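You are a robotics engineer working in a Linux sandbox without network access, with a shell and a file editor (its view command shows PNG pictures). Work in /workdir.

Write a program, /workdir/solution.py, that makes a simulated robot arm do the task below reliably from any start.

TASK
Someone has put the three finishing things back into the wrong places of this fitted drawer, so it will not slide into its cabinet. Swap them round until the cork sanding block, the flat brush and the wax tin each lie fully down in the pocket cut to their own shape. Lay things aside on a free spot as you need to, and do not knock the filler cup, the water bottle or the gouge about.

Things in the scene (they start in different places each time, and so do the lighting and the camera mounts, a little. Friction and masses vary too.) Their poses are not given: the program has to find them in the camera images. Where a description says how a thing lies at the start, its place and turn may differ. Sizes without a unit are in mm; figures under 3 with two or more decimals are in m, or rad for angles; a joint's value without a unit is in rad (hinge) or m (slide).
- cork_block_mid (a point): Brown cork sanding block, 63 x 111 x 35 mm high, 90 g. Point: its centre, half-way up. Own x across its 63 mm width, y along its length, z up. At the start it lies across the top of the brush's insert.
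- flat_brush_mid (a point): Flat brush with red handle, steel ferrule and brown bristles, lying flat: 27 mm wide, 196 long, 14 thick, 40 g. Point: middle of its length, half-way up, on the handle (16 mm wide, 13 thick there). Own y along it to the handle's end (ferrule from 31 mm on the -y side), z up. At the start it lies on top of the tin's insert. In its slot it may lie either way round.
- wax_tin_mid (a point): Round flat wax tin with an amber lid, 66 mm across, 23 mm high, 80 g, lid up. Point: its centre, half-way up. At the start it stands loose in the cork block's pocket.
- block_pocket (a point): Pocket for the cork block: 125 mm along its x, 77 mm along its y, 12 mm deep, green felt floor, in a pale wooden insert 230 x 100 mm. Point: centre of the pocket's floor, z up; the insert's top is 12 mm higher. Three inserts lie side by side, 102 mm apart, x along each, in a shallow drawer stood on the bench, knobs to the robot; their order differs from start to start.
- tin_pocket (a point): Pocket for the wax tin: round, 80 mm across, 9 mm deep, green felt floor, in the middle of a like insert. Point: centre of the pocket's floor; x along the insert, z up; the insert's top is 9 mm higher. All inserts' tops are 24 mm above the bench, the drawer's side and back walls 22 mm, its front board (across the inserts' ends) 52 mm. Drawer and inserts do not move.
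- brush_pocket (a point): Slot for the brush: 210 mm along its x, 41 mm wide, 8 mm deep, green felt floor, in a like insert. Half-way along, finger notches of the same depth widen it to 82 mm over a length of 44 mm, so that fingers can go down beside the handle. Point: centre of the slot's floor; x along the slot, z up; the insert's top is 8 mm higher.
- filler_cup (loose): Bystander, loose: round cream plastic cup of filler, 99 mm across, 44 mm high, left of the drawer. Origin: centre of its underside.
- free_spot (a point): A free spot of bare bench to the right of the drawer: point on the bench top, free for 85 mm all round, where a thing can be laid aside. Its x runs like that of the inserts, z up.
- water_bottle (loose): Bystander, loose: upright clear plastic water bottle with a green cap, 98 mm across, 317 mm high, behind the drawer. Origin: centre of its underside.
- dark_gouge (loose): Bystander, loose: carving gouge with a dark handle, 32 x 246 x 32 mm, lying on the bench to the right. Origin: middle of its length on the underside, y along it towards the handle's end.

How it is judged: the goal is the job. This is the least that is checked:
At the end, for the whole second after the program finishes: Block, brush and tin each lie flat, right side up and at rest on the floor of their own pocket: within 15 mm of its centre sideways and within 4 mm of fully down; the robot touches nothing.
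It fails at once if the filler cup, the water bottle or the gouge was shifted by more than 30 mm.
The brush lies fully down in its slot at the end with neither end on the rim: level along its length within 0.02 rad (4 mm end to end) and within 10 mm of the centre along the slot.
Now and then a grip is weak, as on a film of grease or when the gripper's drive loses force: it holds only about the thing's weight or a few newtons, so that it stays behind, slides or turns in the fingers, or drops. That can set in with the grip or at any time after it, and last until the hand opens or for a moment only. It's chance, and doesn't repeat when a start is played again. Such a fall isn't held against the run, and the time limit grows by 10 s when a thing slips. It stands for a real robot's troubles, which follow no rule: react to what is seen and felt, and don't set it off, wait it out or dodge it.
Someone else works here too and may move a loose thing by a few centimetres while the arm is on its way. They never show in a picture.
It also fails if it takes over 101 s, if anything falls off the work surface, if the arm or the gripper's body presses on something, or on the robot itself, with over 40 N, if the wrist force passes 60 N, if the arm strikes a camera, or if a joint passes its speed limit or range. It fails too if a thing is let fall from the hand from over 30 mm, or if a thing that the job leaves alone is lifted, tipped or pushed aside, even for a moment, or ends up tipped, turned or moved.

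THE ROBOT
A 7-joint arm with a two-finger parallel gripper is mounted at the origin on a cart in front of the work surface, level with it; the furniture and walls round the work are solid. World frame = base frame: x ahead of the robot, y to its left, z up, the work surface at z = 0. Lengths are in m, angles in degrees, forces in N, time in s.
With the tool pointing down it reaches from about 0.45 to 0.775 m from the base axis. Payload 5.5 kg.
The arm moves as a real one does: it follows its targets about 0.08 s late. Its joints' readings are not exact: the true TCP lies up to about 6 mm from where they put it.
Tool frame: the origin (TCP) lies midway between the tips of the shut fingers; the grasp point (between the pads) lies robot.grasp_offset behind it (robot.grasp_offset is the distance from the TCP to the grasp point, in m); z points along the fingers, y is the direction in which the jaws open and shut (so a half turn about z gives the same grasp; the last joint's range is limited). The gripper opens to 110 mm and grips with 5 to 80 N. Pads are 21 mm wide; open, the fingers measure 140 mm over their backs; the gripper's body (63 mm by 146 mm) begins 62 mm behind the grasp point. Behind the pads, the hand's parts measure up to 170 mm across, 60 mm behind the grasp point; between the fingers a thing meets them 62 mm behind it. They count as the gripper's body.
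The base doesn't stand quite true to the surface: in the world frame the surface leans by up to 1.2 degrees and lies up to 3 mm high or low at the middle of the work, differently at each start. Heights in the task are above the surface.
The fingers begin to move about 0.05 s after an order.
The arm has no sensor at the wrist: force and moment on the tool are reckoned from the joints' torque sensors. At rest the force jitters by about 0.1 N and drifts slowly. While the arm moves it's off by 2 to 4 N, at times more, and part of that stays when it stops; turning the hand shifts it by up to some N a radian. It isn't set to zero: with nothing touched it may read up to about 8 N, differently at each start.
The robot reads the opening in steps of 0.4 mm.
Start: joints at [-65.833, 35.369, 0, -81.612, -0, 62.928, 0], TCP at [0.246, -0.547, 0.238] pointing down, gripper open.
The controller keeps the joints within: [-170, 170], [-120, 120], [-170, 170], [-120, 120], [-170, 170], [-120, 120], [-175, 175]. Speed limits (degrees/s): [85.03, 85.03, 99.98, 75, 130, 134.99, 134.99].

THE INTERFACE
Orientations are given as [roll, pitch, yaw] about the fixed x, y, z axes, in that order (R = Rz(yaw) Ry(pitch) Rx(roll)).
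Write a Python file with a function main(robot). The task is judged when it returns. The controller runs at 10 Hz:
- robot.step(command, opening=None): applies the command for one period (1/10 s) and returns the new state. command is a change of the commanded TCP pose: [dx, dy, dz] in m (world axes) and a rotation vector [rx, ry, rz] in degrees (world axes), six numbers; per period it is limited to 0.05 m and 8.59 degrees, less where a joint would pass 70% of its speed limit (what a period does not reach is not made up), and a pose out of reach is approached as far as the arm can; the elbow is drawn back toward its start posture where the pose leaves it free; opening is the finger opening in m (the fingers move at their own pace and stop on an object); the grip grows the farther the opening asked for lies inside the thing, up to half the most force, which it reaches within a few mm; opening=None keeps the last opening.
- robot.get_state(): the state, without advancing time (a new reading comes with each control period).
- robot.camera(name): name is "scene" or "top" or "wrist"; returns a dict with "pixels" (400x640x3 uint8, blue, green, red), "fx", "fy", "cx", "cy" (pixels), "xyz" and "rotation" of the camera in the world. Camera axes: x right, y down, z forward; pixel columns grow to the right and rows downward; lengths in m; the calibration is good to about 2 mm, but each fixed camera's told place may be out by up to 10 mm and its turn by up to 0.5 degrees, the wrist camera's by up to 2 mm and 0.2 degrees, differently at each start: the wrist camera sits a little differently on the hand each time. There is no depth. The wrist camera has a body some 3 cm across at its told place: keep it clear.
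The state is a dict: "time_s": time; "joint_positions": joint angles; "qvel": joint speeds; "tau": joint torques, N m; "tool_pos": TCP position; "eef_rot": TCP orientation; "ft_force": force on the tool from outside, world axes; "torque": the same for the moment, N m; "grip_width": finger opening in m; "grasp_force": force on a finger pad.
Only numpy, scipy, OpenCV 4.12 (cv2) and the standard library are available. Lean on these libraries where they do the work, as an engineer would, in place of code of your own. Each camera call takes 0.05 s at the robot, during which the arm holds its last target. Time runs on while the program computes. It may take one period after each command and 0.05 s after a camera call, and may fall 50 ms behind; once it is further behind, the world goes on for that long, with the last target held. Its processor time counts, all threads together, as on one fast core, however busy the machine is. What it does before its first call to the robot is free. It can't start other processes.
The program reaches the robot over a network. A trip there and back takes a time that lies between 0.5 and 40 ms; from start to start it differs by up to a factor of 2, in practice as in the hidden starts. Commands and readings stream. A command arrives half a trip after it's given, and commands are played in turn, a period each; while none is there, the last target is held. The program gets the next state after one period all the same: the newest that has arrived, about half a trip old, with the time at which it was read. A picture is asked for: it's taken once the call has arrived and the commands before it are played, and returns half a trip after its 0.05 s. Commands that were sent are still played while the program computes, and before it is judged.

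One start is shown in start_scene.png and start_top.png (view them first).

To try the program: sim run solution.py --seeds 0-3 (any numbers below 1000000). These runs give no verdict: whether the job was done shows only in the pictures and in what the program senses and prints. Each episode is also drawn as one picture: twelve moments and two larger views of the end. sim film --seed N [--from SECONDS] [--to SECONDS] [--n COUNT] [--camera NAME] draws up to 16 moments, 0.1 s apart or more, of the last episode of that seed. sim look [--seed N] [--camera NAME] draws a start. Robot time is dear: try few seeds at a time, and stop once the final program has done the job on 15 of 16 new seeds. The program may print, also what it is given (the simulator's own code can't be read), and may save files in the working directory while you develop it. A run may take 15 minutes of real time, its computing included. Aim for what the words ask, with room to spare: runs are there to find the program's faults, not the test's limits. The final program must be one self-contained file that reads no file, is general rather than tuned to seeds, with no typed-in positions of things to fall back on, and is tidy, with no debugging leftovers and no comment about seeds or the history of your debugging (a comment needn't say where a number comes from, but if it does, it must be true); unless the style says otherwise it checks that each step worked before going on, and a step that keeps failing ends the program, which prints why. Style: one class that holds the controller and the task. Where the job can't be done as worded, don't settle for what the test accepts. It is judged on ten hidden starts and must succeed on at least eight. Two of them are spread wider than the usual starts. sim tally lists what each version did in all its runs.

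```bash
cd /workdir; ls -la; sim --help; nproc; python3 -V
```

View /workdir/start_scene.png

View /workdir/start_top.png

```text
total 816
drwxr-xr-x  3 agent agent   4096 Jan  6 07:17 .
drwxr-xr-x 23 root  root    4096 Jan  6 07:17 ..
drwxr-xr-x  2 agent agent   4096 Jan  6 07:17 pics
-rw-r--r--  1 agent agent 420837 Jan  1  1970 start_scene.png
-rw-r--r--  1 agent agent 401179 Jan  1  1970 start_top.png
usage: sim [-h] {run,look,film,tally} ...

positional arguments:
  {run,look,film,tally}

options:
  -h, --help            show this help message and exit
4
Python 3.13.15
```

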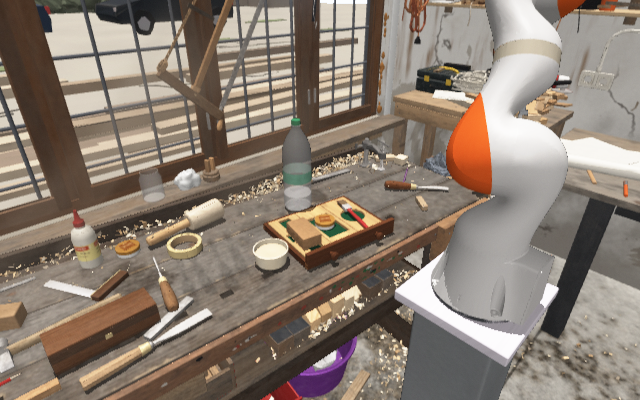

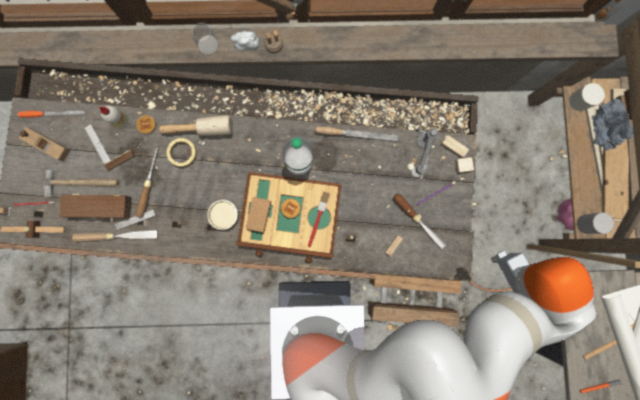

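```bash
cd /workdir; for c in run look film tally; do sim $c --help; done; ls pics; python3 -c "import cv2,scipy,numpy;print(cv2.__version__,scipy.__version__,numpy.__version__)"
```

```bash
cd /workdir; for s in 0 1 2 3 4 5; do sim look --seed $s --camera top; done; sim look --seed 0 --camera wrist; ls pics
```

```text
usage: sim run [-h] [--seeds SEEDS] [--film] program

positional arguments:
  program

options:
  -h, --help     show this help message and exit
  --seeds SEEDS
  --film
usage: sim look [-h] [--seed SEED] [--camera CAMERA]

options:
  -h, --help       show this help message and exit
  --seed SEED
  --camera CAMERA
usage: sim film [-h] [--seed SEED] [--from START] [--to STOP] [--n N]
                [--camera CAMERA]

options:
  -h, --help       show this help message and exit
  --seed SEED
  --from START
  --to STOP
  --n N
  --camera CAMERA
usage: sim tally [-h] [program]

positional arguments:
  program

options:
  -h, --help  show this help message and exit
4.12.0 1.16.1 2.3.5
```

```text
picture: /workdir/pics/look_1.png
picture: /workdir/pics/look_2.png
picture: /workdir/pics/look_3.png
picture: /workdir/pics/look_4.png
picture: /workdir/pics/look_5.png
picture: /workdir/pics/look_6.png
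picture: /workdir/pics/look_7.png
look_1.png
look_2.png
look_3.png
look_4.png
look_5.png
look_6.png
look_7.png
```

```bash
cd /workdir; python3 -c "
import cv2,numpy as np
ims=[cv2.imread(f'pics/look_{i}.png') for i in range(1,7)]
print(ims[0].shape)
ims=[cv2.resize(i[100:330,170:490],None,fx=2,fy=2,interpolation=cv2.INTER_CUBIC) for i in ims]
cv2.imwrite('m.png',np.vstack([np.hstack(ims[:3]),np.hstack(ims[3:])]))"
```

View /workdir/m.png

View /workdir/pics/look_7.png

```text
(400, 640, 3)
```

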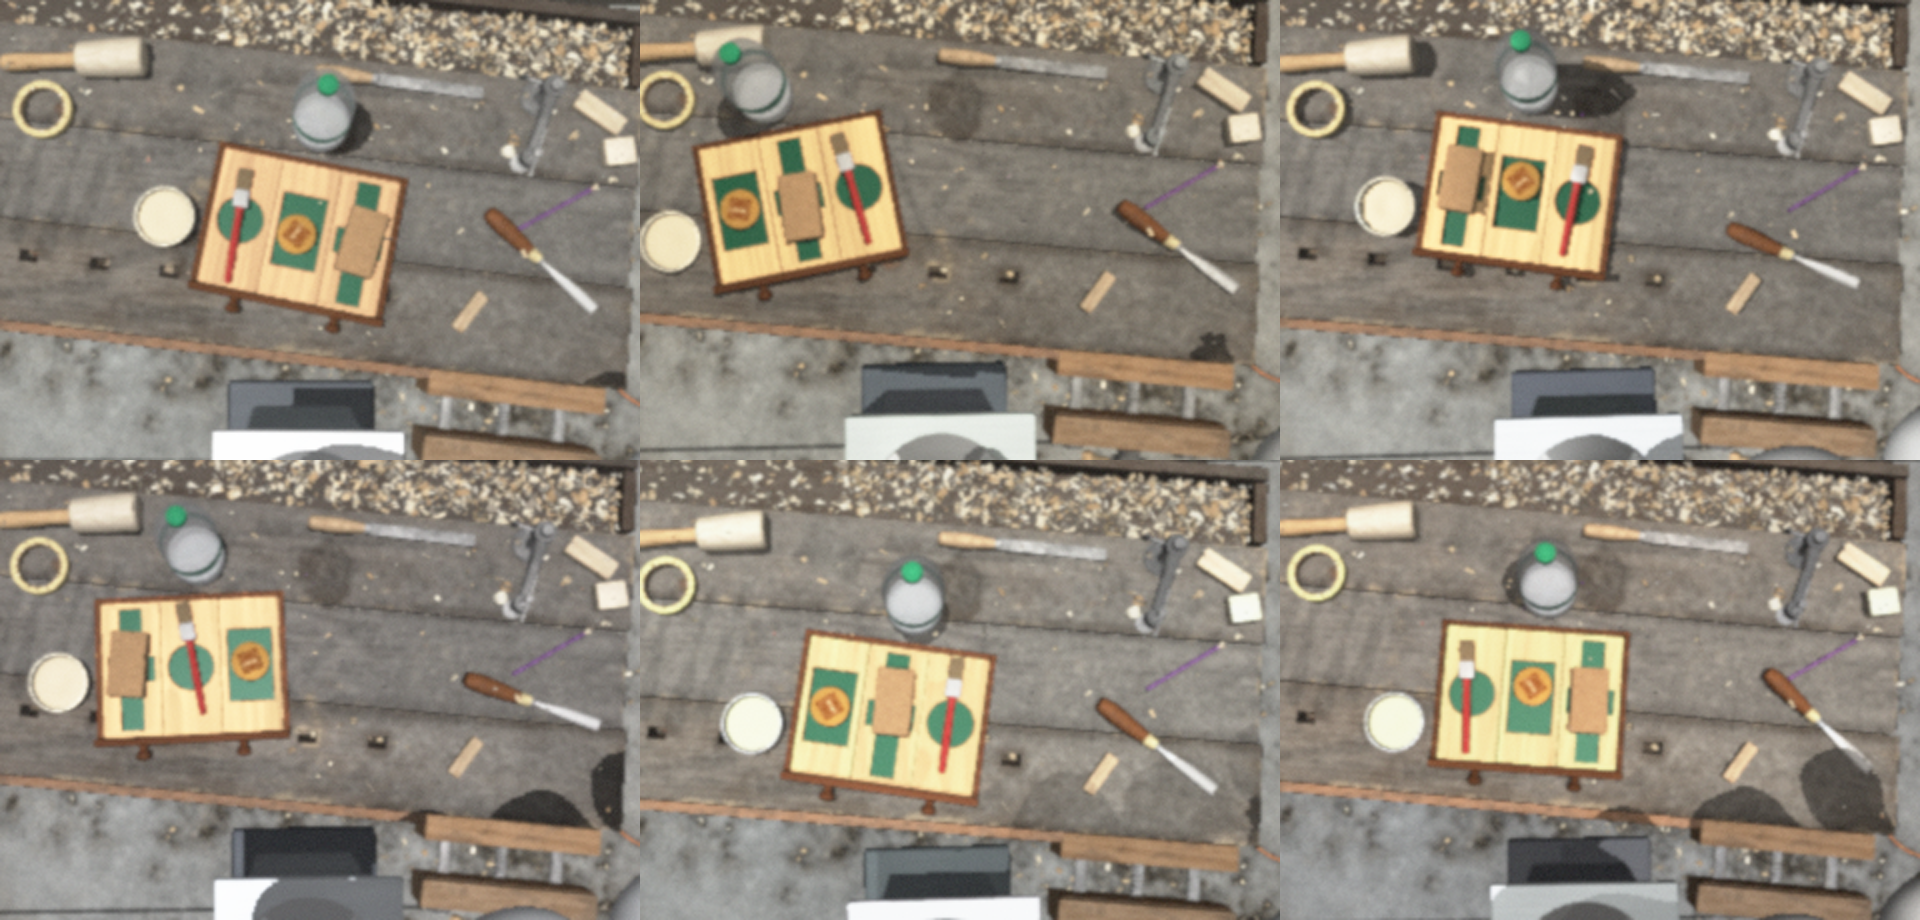

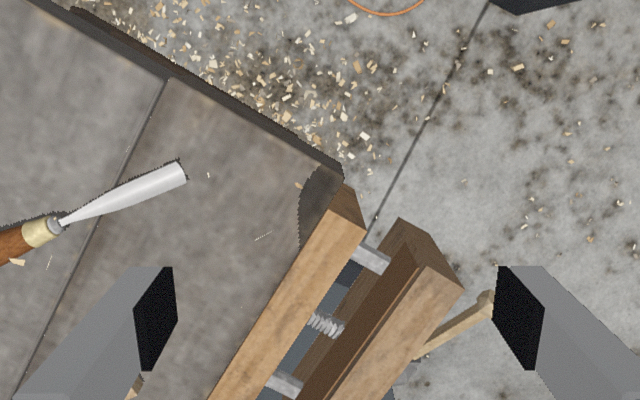

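```bash
cd /workdir; mkdir -p d; cat > p0.py <<'E'
import numpy as np, pickle
def main(robot):
    np.set_printoptions(precision=4,suppress=True)
    s=robot.get_state(); print(s, robot.grasp_offset, [a for a in dir(robot) if a[0]!='_'])
    o={}
    for n in ('scene','top','wrist'):
        c=robot.camera(n); o[n]=c
        print(n,{k:v for k,v in c.items() if k!='pixels'})
    pickle.dump((s,o),open('d/p0.pkl','wb'))
E
sim run p0.py --seeds 0
```

```text
seed 0: ran (1.45 s)
  peaks (forces smoothed over 0.04 s; joint_speed as a share of its limit): {'wrist_N': 0.04, 'joint_speed': 0.0}
  printed:
    {'time_s': 0.0, 'joint_positions': array([-65.8329,  35.3687,   0.0001, -81.6121,   0.    ,  62.9277,
             0.0001]), 'qvel': array([-0.187 , -0.0876, -0.1472, -0.0089,  0.0924,  0.3298,  0.0319]), 'tau': array([ -1.4376, -60.7659,  -1.8167,  25.8424,  -1.2945,  -0.1635,
            -0.0338]), 'tool_pos': array([ 0.2457, -0.5474,  0.2375]), 'eef_rot': array([179.9999,   0.0916, 114.1671]), 'ft_force': array([ 1.71  ,  1.2279, -1.9254]), 'torque': array([ 0.2243, -0.3837, -0.0458]), 'grasp_force': 0.0, 'grip_width': 0.11062999999999999} 0.0125 ['PlanningError', 'camera', 'get_state', 'grasp_offset', 'step']
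    scene {'fx': 397.3350801465191, 'fy': 397.3350801465191, 'cx': 325.5711195419796, 'cy': 199.0358951519604, 'xyz': array([-0.2913,  0.828 ,  0.7178]), 'rotation': array([-119.8315,    1.8033, -136.2311])}
    top {'fx': 457.5747248808121, 'fy': 457.5747248808121, 'cx': 313.12671046020057, 'cy': 191.325749871254, 'xyz': array([0.3793, 0.0235, 1.5727]), 'rotation': array([-172.9988,    0.5538,  -90.0114])}
    wrist {'fx': 446.94616865430453, 'fy': 446.94616865430453, 'cx': 318.59524184506756, 'cy': 196.23603283527822, 'xyz': array([ 0.281 , -0.6159,  0.3737]), 'rotation': array([ 162.6883,    0.0162, -155.8183])}
1 run
```

```bash
cd /workdir; cat > p1.py <<'E'
import numpy as np, pickle, cv2, time
from scipy.spatial.transform import Rotation as Rot
def RR(e): return Rot.from_euler('xyz',e,degrees=True)
def back(c,uv,z):
    uv=np.atleast_2d(uv).astype(float)
    d=RR(c['rotation']).apply(np.c_[(uv[:,0]-c['cx'])/c['fx'],(uv[:,1]-c['cy'])/c['fy'],np.ones(len(uv))])
    return c['xyz']+d*((z-c['xyz'][2])/d[:,2])[:,None]
def main(robot):
    np.set_printoptions(precision=4,suppress=True,linewidth=200)
    s=robot.get_state(); shots=[]; log=[]
    def shot(n,tag):
        c=robot.camera(n); shots.append((tag,n,c,robot.get_state())); return c
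    c=shot('top','start'); shot('scene','start')
    hsv=cv2.cvtColor(c['pixels'],cv2.COLOR_BGR2HSV)
    m=((hsv[...,2]>170)&(hsv[...,1]>50)&(hsv[...,0]<36)&(hsv[...,0]>8))|((hsv[...,0]>55)&(hsv[...,0]<95)&(hsv[...,1]>70))
    m=cv2.morphologyEx(m.astype(np.uint8),cv2.MORPH_OPEN,np.ones((3,3)))
    n,l,st,_=cv2.connectedComponentsWithStats(m); st[0,4]=0
    k=st[:,4].argmax(); v,u=np.nonzero(l==k)
    P=back(c,np.c_[u,v],.024)
    (x,y),(w,h),a=cv2.minAreaRect(P[:,:2].astype(np.float32)); a=(a+45)%90-45
    print(x,y,w,h,a)
    assert .4<x<.7 and abs(min(w,h)-.23)<.03
    cp=s['tool_pos'].copy(); cr=RR(s['eef_rot'])
    def step(d,o=None):
        s=robot.step(d,o); log.append((np.array(d),s)); return s
    def move(p,yaw,v=.3,o=None):
        nonlocal cp,cr
        r=RR([180,0,180+yaw]); d=np.array(p)-cp; rv=(r*cr.inv()).as_rotvec(degrees=True)
        n=int(np.ceil(max(np.linalg.norm(d)/v*1.57,np.linalg.norm(rv)/45*1.57,.4)*10))
        f=np.diff((1-np.cos(np.linspace(0,np.pi,n+1)))/2)
        for q in f: step(np.r_[d*q,rv*q],o)
        cp=np.array(p);cr=r
        for i in range(4):
            s=step(np.zeros(6)); print('  ',s['time_s'],(s['tool_pos']-cp)*1e3,(RR(s['eef_rot'])*r.inv()).as_rotvec(degrees=True),s['ft_force'])
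        print(s['joint_positions'])
    ex=np.array([np.cos(np.radians(a)),np.sin(np.radians(a)),0]);ey=np.array([-ex[1],ex[0],0]);o=np.array([x,y,0]);Z=np.array([0,0,1.])
    move(o-ey*.24+Z*.25,a); shot('wrist','spot')
    move(o+Z*.26,a); shot('wrist','survey'); shot('top','survey'); shot('scene','survey')
    for k in (1,0,-1):
        move(o+ey*.102*k+Z*.15,a,.2); shot('wrist',f'mid{k}')
        move(o+ey*.102*k+Z*.085,a,.2); shot('wrist',f'low{k}')
    move(o-ey*.051+ex*.09*0+Z*.1,a,.2,o=0.); shot('wrist','shut')
    pickle.dump((shots,log),open(f'd/p1_{x:.3f}.pkl','wb'))
E
sim run p1.py --seeds 0-2; ls d
```

```text
seed 0: ran (14.47 s)
  peaks (forces smoothed over 0.04 s; joint_speed as a share of its limit): {'wrist_N': 2.18, 'joint_speed': 0.37}
  printed:
    0.4876173734664917 0.018213465809822083 0.30726712942123413 0.23408973217010498 -11.519218444824219
       2.3 [-0.0043 -0.0184 -0.0022] [ 0.0015 -0.0036 -0.007 ] [-9.1704 -0.4597 -2.5486]
       2.4 [ 0.0108  0.0199 -0.0025] [ 0.0003 -0.0001  0.0023] [-8.8939 -1.1583 -3.0811]
       2.5 [-0.0004  0.0046 -0.0028] [0.0001 0.0006 0.0005] [-8.8124 -1.2897 -3.0722]
       2.6 [-0.0005  0.0026 -0.0005] [-0.0001  0.0004  0.0004] [-8.6519 -1.2507 -3.0424]
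    [ -35.6824   21.9232   11.8059 -101.3112   -5.2089   57.2949  -10.37  ]
       4.05 [-0.0251 -0.026  -0.0117] [ 0.005  -0.0018  0.0273] [-7.3434  0.3391 -2.7156]
       4.15 [ 0.0121  0.0397 -0.0061] [ 0.0009 -0.0021  0.0066] [-7.2355 -0.0069 -2.5009]
       4.25 [-0.0013  0.0077 -0.0028] [-0.0001  0.0006  0.0011] [-6.8883 -0.0631 -2.5643]
       4.35 [-0.0036  0.0025 -0.0029] [-0.0002  0.0008  0.0003] [-7.0099 -0.2147 -2.904 ]
    [  -7.0246   20.8686   11.4189 -101.0893   -4.7443   58.509    17.6643]
       5.8083 [-0.0946 -0.014   0.0218] [0.0008 0.0123 0.0141] [-7.0424  0.0403 -2.3977]
       5.9083 [-0.0211  0.0198 -0.0235] [-0.0003  0.0038  0.0035] [-6.7377 -0.5824 -1.9505]
       6.0083 [-0.0047  0.0051 -0.0059] [-0.0001  0.0009  0.0005] [-6.6902 -0.6176 -2.0279]
       6.1083 [-0.0025  0.002  -0.0021] [-0.0001  0.0005  0.0003] [-6.7373 -0.5228 -2.1683]
    [   8.023    33.7567    6.7237 -100.1108   -5.1517   46.4313   28.6956]
       6.8583 [-0.1661 -0.0298  0.0778] [-0.0057  0.0278  0.0009] [-7.2897  0.3714 -2.9416]
       6.9583 [-0.042  -0.0048 -0.0451] [-0.0015  0.0077  0.0003] [-7.5613  0.4524 -1.4703]
       7.0583 [-0.0064 -0.     -0.0105] [-0.0003  0.0014 -0.0001] [-7.6569  0.4008 -1.8823]
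       7.1583 [-0.003   0.0034 -0.0027] [-0.      0.0006  0.0003] [-7.6888  0.5248 -1.6549]
    [   9.9554   40.3187    4.1719 -101.0354   -4.308    38.8006   28.0175]
       8.3083 [ 0.0731  0.0155 -0.0259] [-0.0037 -0.0092 -0.0166] [-7.7457  0.0286 -1.8034]
       8.4083 [ 0.0117 -0.014   0.0181] [-0.0005 -0.0027 -0.0032] [-7.5571  0.0071 -1.9449]
       8.5083 [ 0.0026 -0.0019  0.0028] [ 0.     -0.0006 -0.0005] [-7.2458  0.1234 -1.9776]
       8.6083 [-0.0003  0.0012 -0.0013] [ 0.0001 -0.0001  0.    ] [-7.3127 -0.0546 -1.9457]
    [  -0.1671   30.2944    2.9281 -106.0501   -2.1371   43.7079   15.426 ]
       9.3583 [-0.1641  0.0038  0.0936] [ 0.0003  0.028  -0.0005] [-4.6306  0.5792 -2.2651]
       9.4583 [-0.043   0.0016 -0.0427] [-0.0002  0.0081  0.0002] [-5.8497 -0.1631 -1.9486]
       9.5583 [-0.0091  0.0001 -0.0108] [-0.0002  0.0018  0.0002] [-5.577  -0.2783 -2.2033]
       9.6583 [-0.0027  0.001  -0.0022] [-0.      0.0005 -0.0001] [-5.7316 -0.5204 -2.1492]
    [   0.6323   37.4065    1.9224 -106.998    -2.0047   35.6282   15.3085]
       10.8083 [ 0.0596  0.0052 -0.0303] [-0.0057 -0.0096 -0.0174] [-7.0944  0.667  -2.2476]
       10.9083 [0.0169 0.0259 0.0156] [-0.0009 -0.0027  0.0019] [-6.9199  1.326  -2.331 ]
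       11.0083 [0.0012 0.0017 0.0021] [-0.0001 -0.0003 -0.0001] [-6.9239  1.271  -2.7337]
       11.1083 [-0.0006  0.      0.0002] [-0.0001  0.      0.0002] [-7.0843  1.2013 -2.688 ]
    [ -11.0893   28.9411    1.459  -108.389    -1.0415   42.6824    2.4722]
       11.8667 [-0.1626  0.0372  0.0974] [ 0.0061  0.0275 -0.0009] [-6.3859 -0.4007 -3.5387]
       11.9667 [-0.0446  0.0088 -0.0423] [0.0014 0.0082 0.0002] [-5.0711 -0.3788 -2.3311]
       12.0667 [-0.0078  0.0023 -0.01  ] [0.0002 0.0015 0.    ] [-5.1168 -0.8237 -2.5547]
       12.1667 [-0.0028  0.0018 -0.0026] [-0.      0.0005  0.0003] [-5.2365 -0.7189 -2.412 ]
    [ -10.7445   36.2744    1.0341 -109.3496   -1.0836   34.3858    2.5025]
       12.8167 [ 0.0337 -0.0404 -0.0324] [ 0.0066 -0.0117  0.0308] [-5.1848 -0.1832 -3.183 ]
       12.9167 [0.0161 0.0532 0.0111] [ 0.0007 -0.0025  0.0101] [-5.5713 -1.9149 -3.0176]
       13.0167 [0.0004 0.0114 0.0007] [ 0.0001 -0.      0.002 ] [-5.1172 -2.0443 -2.8183]
       13.1167 [-0.0007  0.0019 -0.0008] [-0.0001  0.0001  0.0002] [-5.1208 -1.9745 -2.8359]
    [  -4.4289   34.8577    0.7867 -108.5509   -0.7544   36.5965    8.3414]
seed 1: ran (15.77 s)
  peaks (forces smoothed over 0.04 s; joint_speed as a share of its limit): {'wrist_N': 2.16, 'joint_speed': 0.36}
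  printed:
    0.508632242679596 0.2438211590051651 0.23164087533950806 0.30751416087150574 10.191118240356445
       3.6 [-0.0108  0.0065 -0.0139] [ 0.0031 -0.0036 -0.0031] [ 3.3994  5.654  -1.8224]
       3.7 [-0.0001  0.0157 -0.0062] [0.0004 0.0004 0.0013] [ 3.0539  5.3836 -2.1544]
       3.8 [-0.0009  0.0037 -0.0031] [0.     0.0004 0.0002] [ 3.0179  5.8073 -2.3934]
       3.9 [-0.001   0.0001 -0.002 ] [-0.0002  0.0003  0.0001] [ 2.7974  5.7993 -2.2307]
    [ -9.2355  29.3116  13.8807 -90.432   -7.7027  61.1958  -3.5381]
       5.3583 [-0.0336 -0.0046 -0.0163] [0.0066 0.0008 0.0297] [ 2.0313  4.2997 -0.0953]
       5.4583 [-0.0036  0.0481 -0.0067] [ 0.0023 -0.0024  0.0062] [1.9338 3.613  0.4125]
       5.5583 [-0.0029  0.0077 -0.0022] [-0.0001  0.0001  0.0009] [2.0232 3.7402 0.3195]
       5.6583 [-0.0026  0.0018 -0.0011] [-0.0002  0.0001  0.0002] [1.6359 3.7803 0.3924]
    [ 18.4341  29.9467  10.1589 -87.3685  -5.6617  63.188   19.6287]
       7.1083 [-0.0939 -0.0401  0.0028] [-0.0037  0.012   0.0134] [ 1.748   3.4157 -0.1163]
       7.2083 [-0.0274  0.0113 -0.0265] [-0.0015  0.0031  0.003 ] [1.4221 2.7897 0.3459]
       7.3083 [-0.0042  0.0011 -0.0058] [-0.0003  0.0005  0.0001] [1.3418 2.9686 0.4362]
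       7.4083 [-0.0017 -0.0005 -0.0013] [-0.0002  0.0001  0.0001] [1.3035 2.7547 0.5226]
    [ 31.3905  41.8138   5.5143 -85.193   -4.5885  53.2137  28.0664]
       8.1583 [-0.1473 -0.0976  0.0419] [-0.0163  0.0241  0.0003] [3.0553 6.2714 0.9553]
       8.2583 [-0.0353 -0.0227 -0.0525] [-0.0043  0.0061  0.0003] [2.3257 6.0621 1.5203]
       8.3583 [-0.0043 -0.0021 -0.0085] [-0.0006  0.0007  0.0001] [2.3278 5.4583 1.6464]
       8.4583 [-0.0013 -0.0021 -0.002 ] [-0.0003  0.0001  0.0001] [2.1519 5.6628 1.688 ]
    [ 32.746   47.4922   3.4683 -86.1045  -3.5246  46.51    27.3273]
       9.6167 [ 0.0801  0.0194 -0.0087] [-0.0004 -0.0108 -0.0167] [ 2.0028  7.4169 -0.0446]
       9.7167 [ 0.0163 -0.006   0.023 ] [ 0.0007 -0.003  -0.0024] [ 2.1446  7.6099 -0.0832]
       9.8167 [ 0.0036 -0.0025  0.0048] [ 0.0003 -0.0008 -0.0006] [1.7036 7.5148 0.0613]
       9.9167 [ 0.0024 -0.0004  0.0019] [ 0.0001 -0.0007  0.    ] [ 1.5444  7.3908 -0.1246]
    [ 24.0286  37.9509   2.234  -92.1907  -1.7964  49.8928  16.7569]
       10.6667 [-0.1592 -0.0736  0.0573] [-0.0122  0.0262  0.    ] [ 2.3695  4.9207 -0.1165]
       10.7667 [-0.0371 -0.0181 -0.0474] [-0.0032  0.0068 -0.    ] [2.461  4.3539 0.4321]
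       10.8667 [-0.0045 -0.0026 -0.0087] [-0.0005  0.0008  0.0001] [2.9085 4.6222 0.693 ]
       10.9667 [-0.0017  0.0008 -0.0003] [0.     0.     0.0001] [2.9641 4.6489 0.5646]
    [ 24.6211  44.0697   1.399  -93.1005  -1.4308  42.8472  16.4842]
       12.1167 [ 0.0669  0.0071 -0.0161] [-0.0018 -0.0118 -0.0173] [ 2.2141  5.4419 -0.48  ]
       12.2167 [0.007  0.0194 0.0188] [ 0.0003 -0.0031  0.0006] [ 2.1852  6.0181 -1.0128]
       12.3167 [0.0008 0.0017 0.0057] [ 0.0001 -0.0007  0.0001] [ 1.9974  5.825  -0.5889]
       12.4167 [-0.0003  0.0004  0.0014] [ 0.0001 -0.0002  0.0001] [ 1.99    5.6974 -0.5191]
    [ 14.6112  36.0545   0.8539 -95.6425  -0.673   48.3077   5.5581]
       13.1667 [-0.167  -0.0383  0.0686] [-0.0064  0.0276 -0.0008] [1.2984 4.1841 0.4821]
       13.2667 [-0.0402 -0.0125 -0.0461] [-0.0021  0.0072  0.0002] [1.3336 4.925  1.3463]
       13.3667 [-0.0044 -0.0026 -0.0085] [-0.0003  0.0008 -0.0001] [1.5858 4.8955 1.5498]
       13.4667 [-0.0016 -0.0022 -0.0011] [-0.0002 -0.      0.0001] [1.6    4.9559 1.5736]
    [ 14.8461  42.3978   0.5327 -96.5567  -0.5472  41.0481   5.4609]
       14.1167 [ 0.0237  0.0179 -0.0245] [ 0.0129 -0.008   0.0302] [ 2.3296  4.964  -0.7154]
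       14.2167 [-0.0094  0.0602  0.0114] [ 0.0019 -0.002   0.0083] [ 2.9744  4.4487 -1.0351]
       14.3167 [-0.0019  0.0077  0.0022] [ 0.     -0.0005  0.0032] [ 2.3048  4.4181 -0.9085]
       14.4167 [-0.0011  0.0004 -0.0001] [-0.     -0.0002  0.0003] [ 2.1673  4.402  -1.0346]
    [ 20.2595  41.5008   0.345  -95.1895  -0.3334  43.3105  10.5689]
seed 2: ran (14.97 s)
  peaks (forces smoothed over 0.04 s; joint_speed as a share of its limit): {'wrist_N': 2.17, 'joint_speed': 0.36}
  printed:
    0.5420836806297302 0.11109361052513123 0.3097035586833954 0.23509904742240906 -9.510963439941406
       2.8 [-0.0148 -0.0034 -0.0084] [ 0.0025 -0.0031 -0.0028] [ 0.7809  0.7964 -1.3406]
       2.9 [ 0.0064  0.0178 -0.0049] [ 0.0005 -0.0005  0.0018] [ 0.257   0.6042 -1.8366]
       3.0 [-0.0005  0.0028 -0.0018] [-0.0001  0.0001  0.0003] [ 0.369   0.5212 -1.9307]
       3.1 [-0.0018  0.0007 -0.0013] [ 0.      0.0002 -0.0001] [ 0.3309  0.3885 -2.0502]
    [-23.3692  25.2121  12.2002 -96.5091  -6.0334  58.9206   0.3331]
       4.5583 [-0.0447 -0.0034 -0.0225] [ 0.0066 -0.0013  0.0295] [-0.2643  1.3655 -0.1513]
       4.6583 [ 0.0073  0.0451 -0.0101] [ 0.0016 -0.0025  0.0058] [-0.3081  0.7231 -0.3441]
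       4.7583 [-0.0049  0.0074 -0.0046] [-0.0001  0.0003  0.001 ] [ 0.0091  0.6628 -0.4613]
       4.8583 [-0.0024  0.0004 -0.001 ] [-0.0001  0.     -0.    ] [ 0.3139  0.6412 -0.4186]
    [  4.5501  28.6184   9.7507 -89.4089  -5.2511  62.4209  25.0759]
       6.3083 [-0.1072 -0.018  -0.001 ] [-0.0006  0.0123  0.0127] [ 1.8004 -1.7322 -2.3863]
       6.4083 [-0.0248  0.0159 -0.0291] [-0.0007  0.0034  0.0027] [ 1.559  -1.605  -2.0739]
       6.5083 [-0.0045  0.0027 -0.0036] [-0.0001  0.0003  0.0002] [ 0.9343 -1.6546 -2.1288]
       6.6083 [-0.0039 -0.0013 -0.0024] [-0.0002  0.0002 -0.0001] [ 0.9324 -1.5513 -2.2588]
    [ 17.2027  41.6287   5.3113 -85.5238  -4.4131  53.0519  33.3449]
       7.3583 [-0.1691 -0.0598  0.0419] [-0.0099  0.0275  0.0002] [-0.36    3.1314 -1.9988]
       7.4583 [-0.0402 -0.0125 -0.0511] [-0.0025  0.0068  0.    ] [-0.2717  3.1477 -1.5333]
       7.5583 [-0.006  -0.0027 -0.0091] [-0.0003  0.0008 -0.0003] [-0.6597  2.8134 -1.4604]
       7.6583 [-0.0042 -0.0011 -0.0013] [-0.0001  0.0001 -0.0002] [-0.54    2.8536 -1.6026]
    [ 18.5133  47.3285   3.3402 -86.435   -3.3951  46.3355  32.6354]
       8.8083 [ 0.0905  0.0036 -0.0064] [-0.0028 -0.0102 -0.0165] [ 1.671   0.3545 -3.3928]
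       8.9083 [ 0.0112 -0.0106  0.0229] [-0.0001 -0.003  -0.0025] [ 1.858   1.3819 -3.5532]
       9.0083 [ 0.0005 -0.0052  0.0053] [ 0.     -0.0009 -0.0007] [ 1.8681  1.5496 -3.4702]
       9.1083 [ 0.0005 -0.0022  0.0006] [ 0.0002 -0.0005 -0.0007] [ 1.7813  1.6801 -3.5137]
    [ 10.0241  36.839    2.1606 -94.2336  -1.7172  48.9592  22.3929]
       9.8667 [-0.1715 -0.0301  0.0644] [-0.0052  0.028  -0.    ] [-0.0803  1.6375 -2.2155]
       9.9667 [-0.0424 -0.0107 -0.0472] [-0.0016  0.0073 -0.0004] [-0.3874  0.897  -2.514 ]
       10.0667 [-0.0072 -0.0001 -0.0092] [-0.0001  0.0009 -0.0001] [-0.3541  0.9789 -2.4898]
       10.1667 [-0.0036 -0.002  -0.001 ] [-0.      0.0002 -0.0002] [-0.2433  0.9574 -2.7445]
    [ 10.6094  43.0837   1.3504 -95.1456  -1.3842  41.7871  22.1391]
       11.3167 [ 0.0715 -0.0052 -0.0181] [-0.0043 -0.0102 -0.0174] [-0.1519  1.6266 -1.2808]
       11.4167 [0.0105 0.0112 0.0203] [-0.0004 -0.0032 -0.0001] [-0.0361  2.11   -1.6937]
       11.5167 [-0.0007  0.002   0.0041] [-0.     -0.0006  0.    ] [-0.0478  1.715  -1.8394]
       11.6167 [-0.0007 -0.0014  0.0018] [-0.     -0.0004 -0.0001] [-0.1454  1.8519 -1.9316]
    [  0.5315  33.9731   0.8164 -99.4253  -0.6278  46.6057  11.1509]
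       12.3667 [-0.1721  0.0063  0.0775] [ 0.0013  0.0282 -0.0021] [ 1.0171  1.4817 -0.5639]
       12.4667 [-0.0435 -0.0021 -0.0451] [-0.0001  0.0075 -0.0003] [ 0.5666  0.8549 -0.2969]
       12.5667 [-0.0094 -0.0029 -0.01  ] [-0.0001  0.0012 -0.0003] [ 0.6812  0.7293 -0.5539]
       12.6667 [-0.0016 -0.0003  0.    ] [ 0.     -0.0001  0.0001] [ 0.4551  0.6047 -0.5221]
    [   0.7652   40.5754    0.5068 -100.3479   -0.5229   39.0788   11.0669]
       13.3167 [ 0.0144  0.0001 -0.0288] [ 0.0102 -0.0125  0.0295] [ 0.2845  1.3147 -2.0902]
       13.4167 [0.0058 0.0564 0.0095] [ 0.0013 -0.0026  0.0081] [-0.0709 -0.616  -2.4987]
       13.5167 [-0.0023  0.0075  0.0025] [ 0.     -0.0005  0.003 ] [-0.4939 -0.4068 -2.2341]
       13.6167 [-0.0033 -0.0001  0.0009] [ 0.0001 -0.0002  0.0001] [-0.3322 -0.2287 -2.3806]
    [  6.2598  40.0531   0.3247 -98.1042  -0.3132  41.8434  16.2525]
seed 0 drawn, picture: /workdir/pics/film_4_0.png
seed 1 drawn, picture: /workdir/pics/film_4_1.png
seed 2 drawn, picture: /workdir/pics/film_4_2.png
3 run
p0.pkl
p1_0.488.pkl
p1_0.509.pkl
p1_0.542.pkl
```

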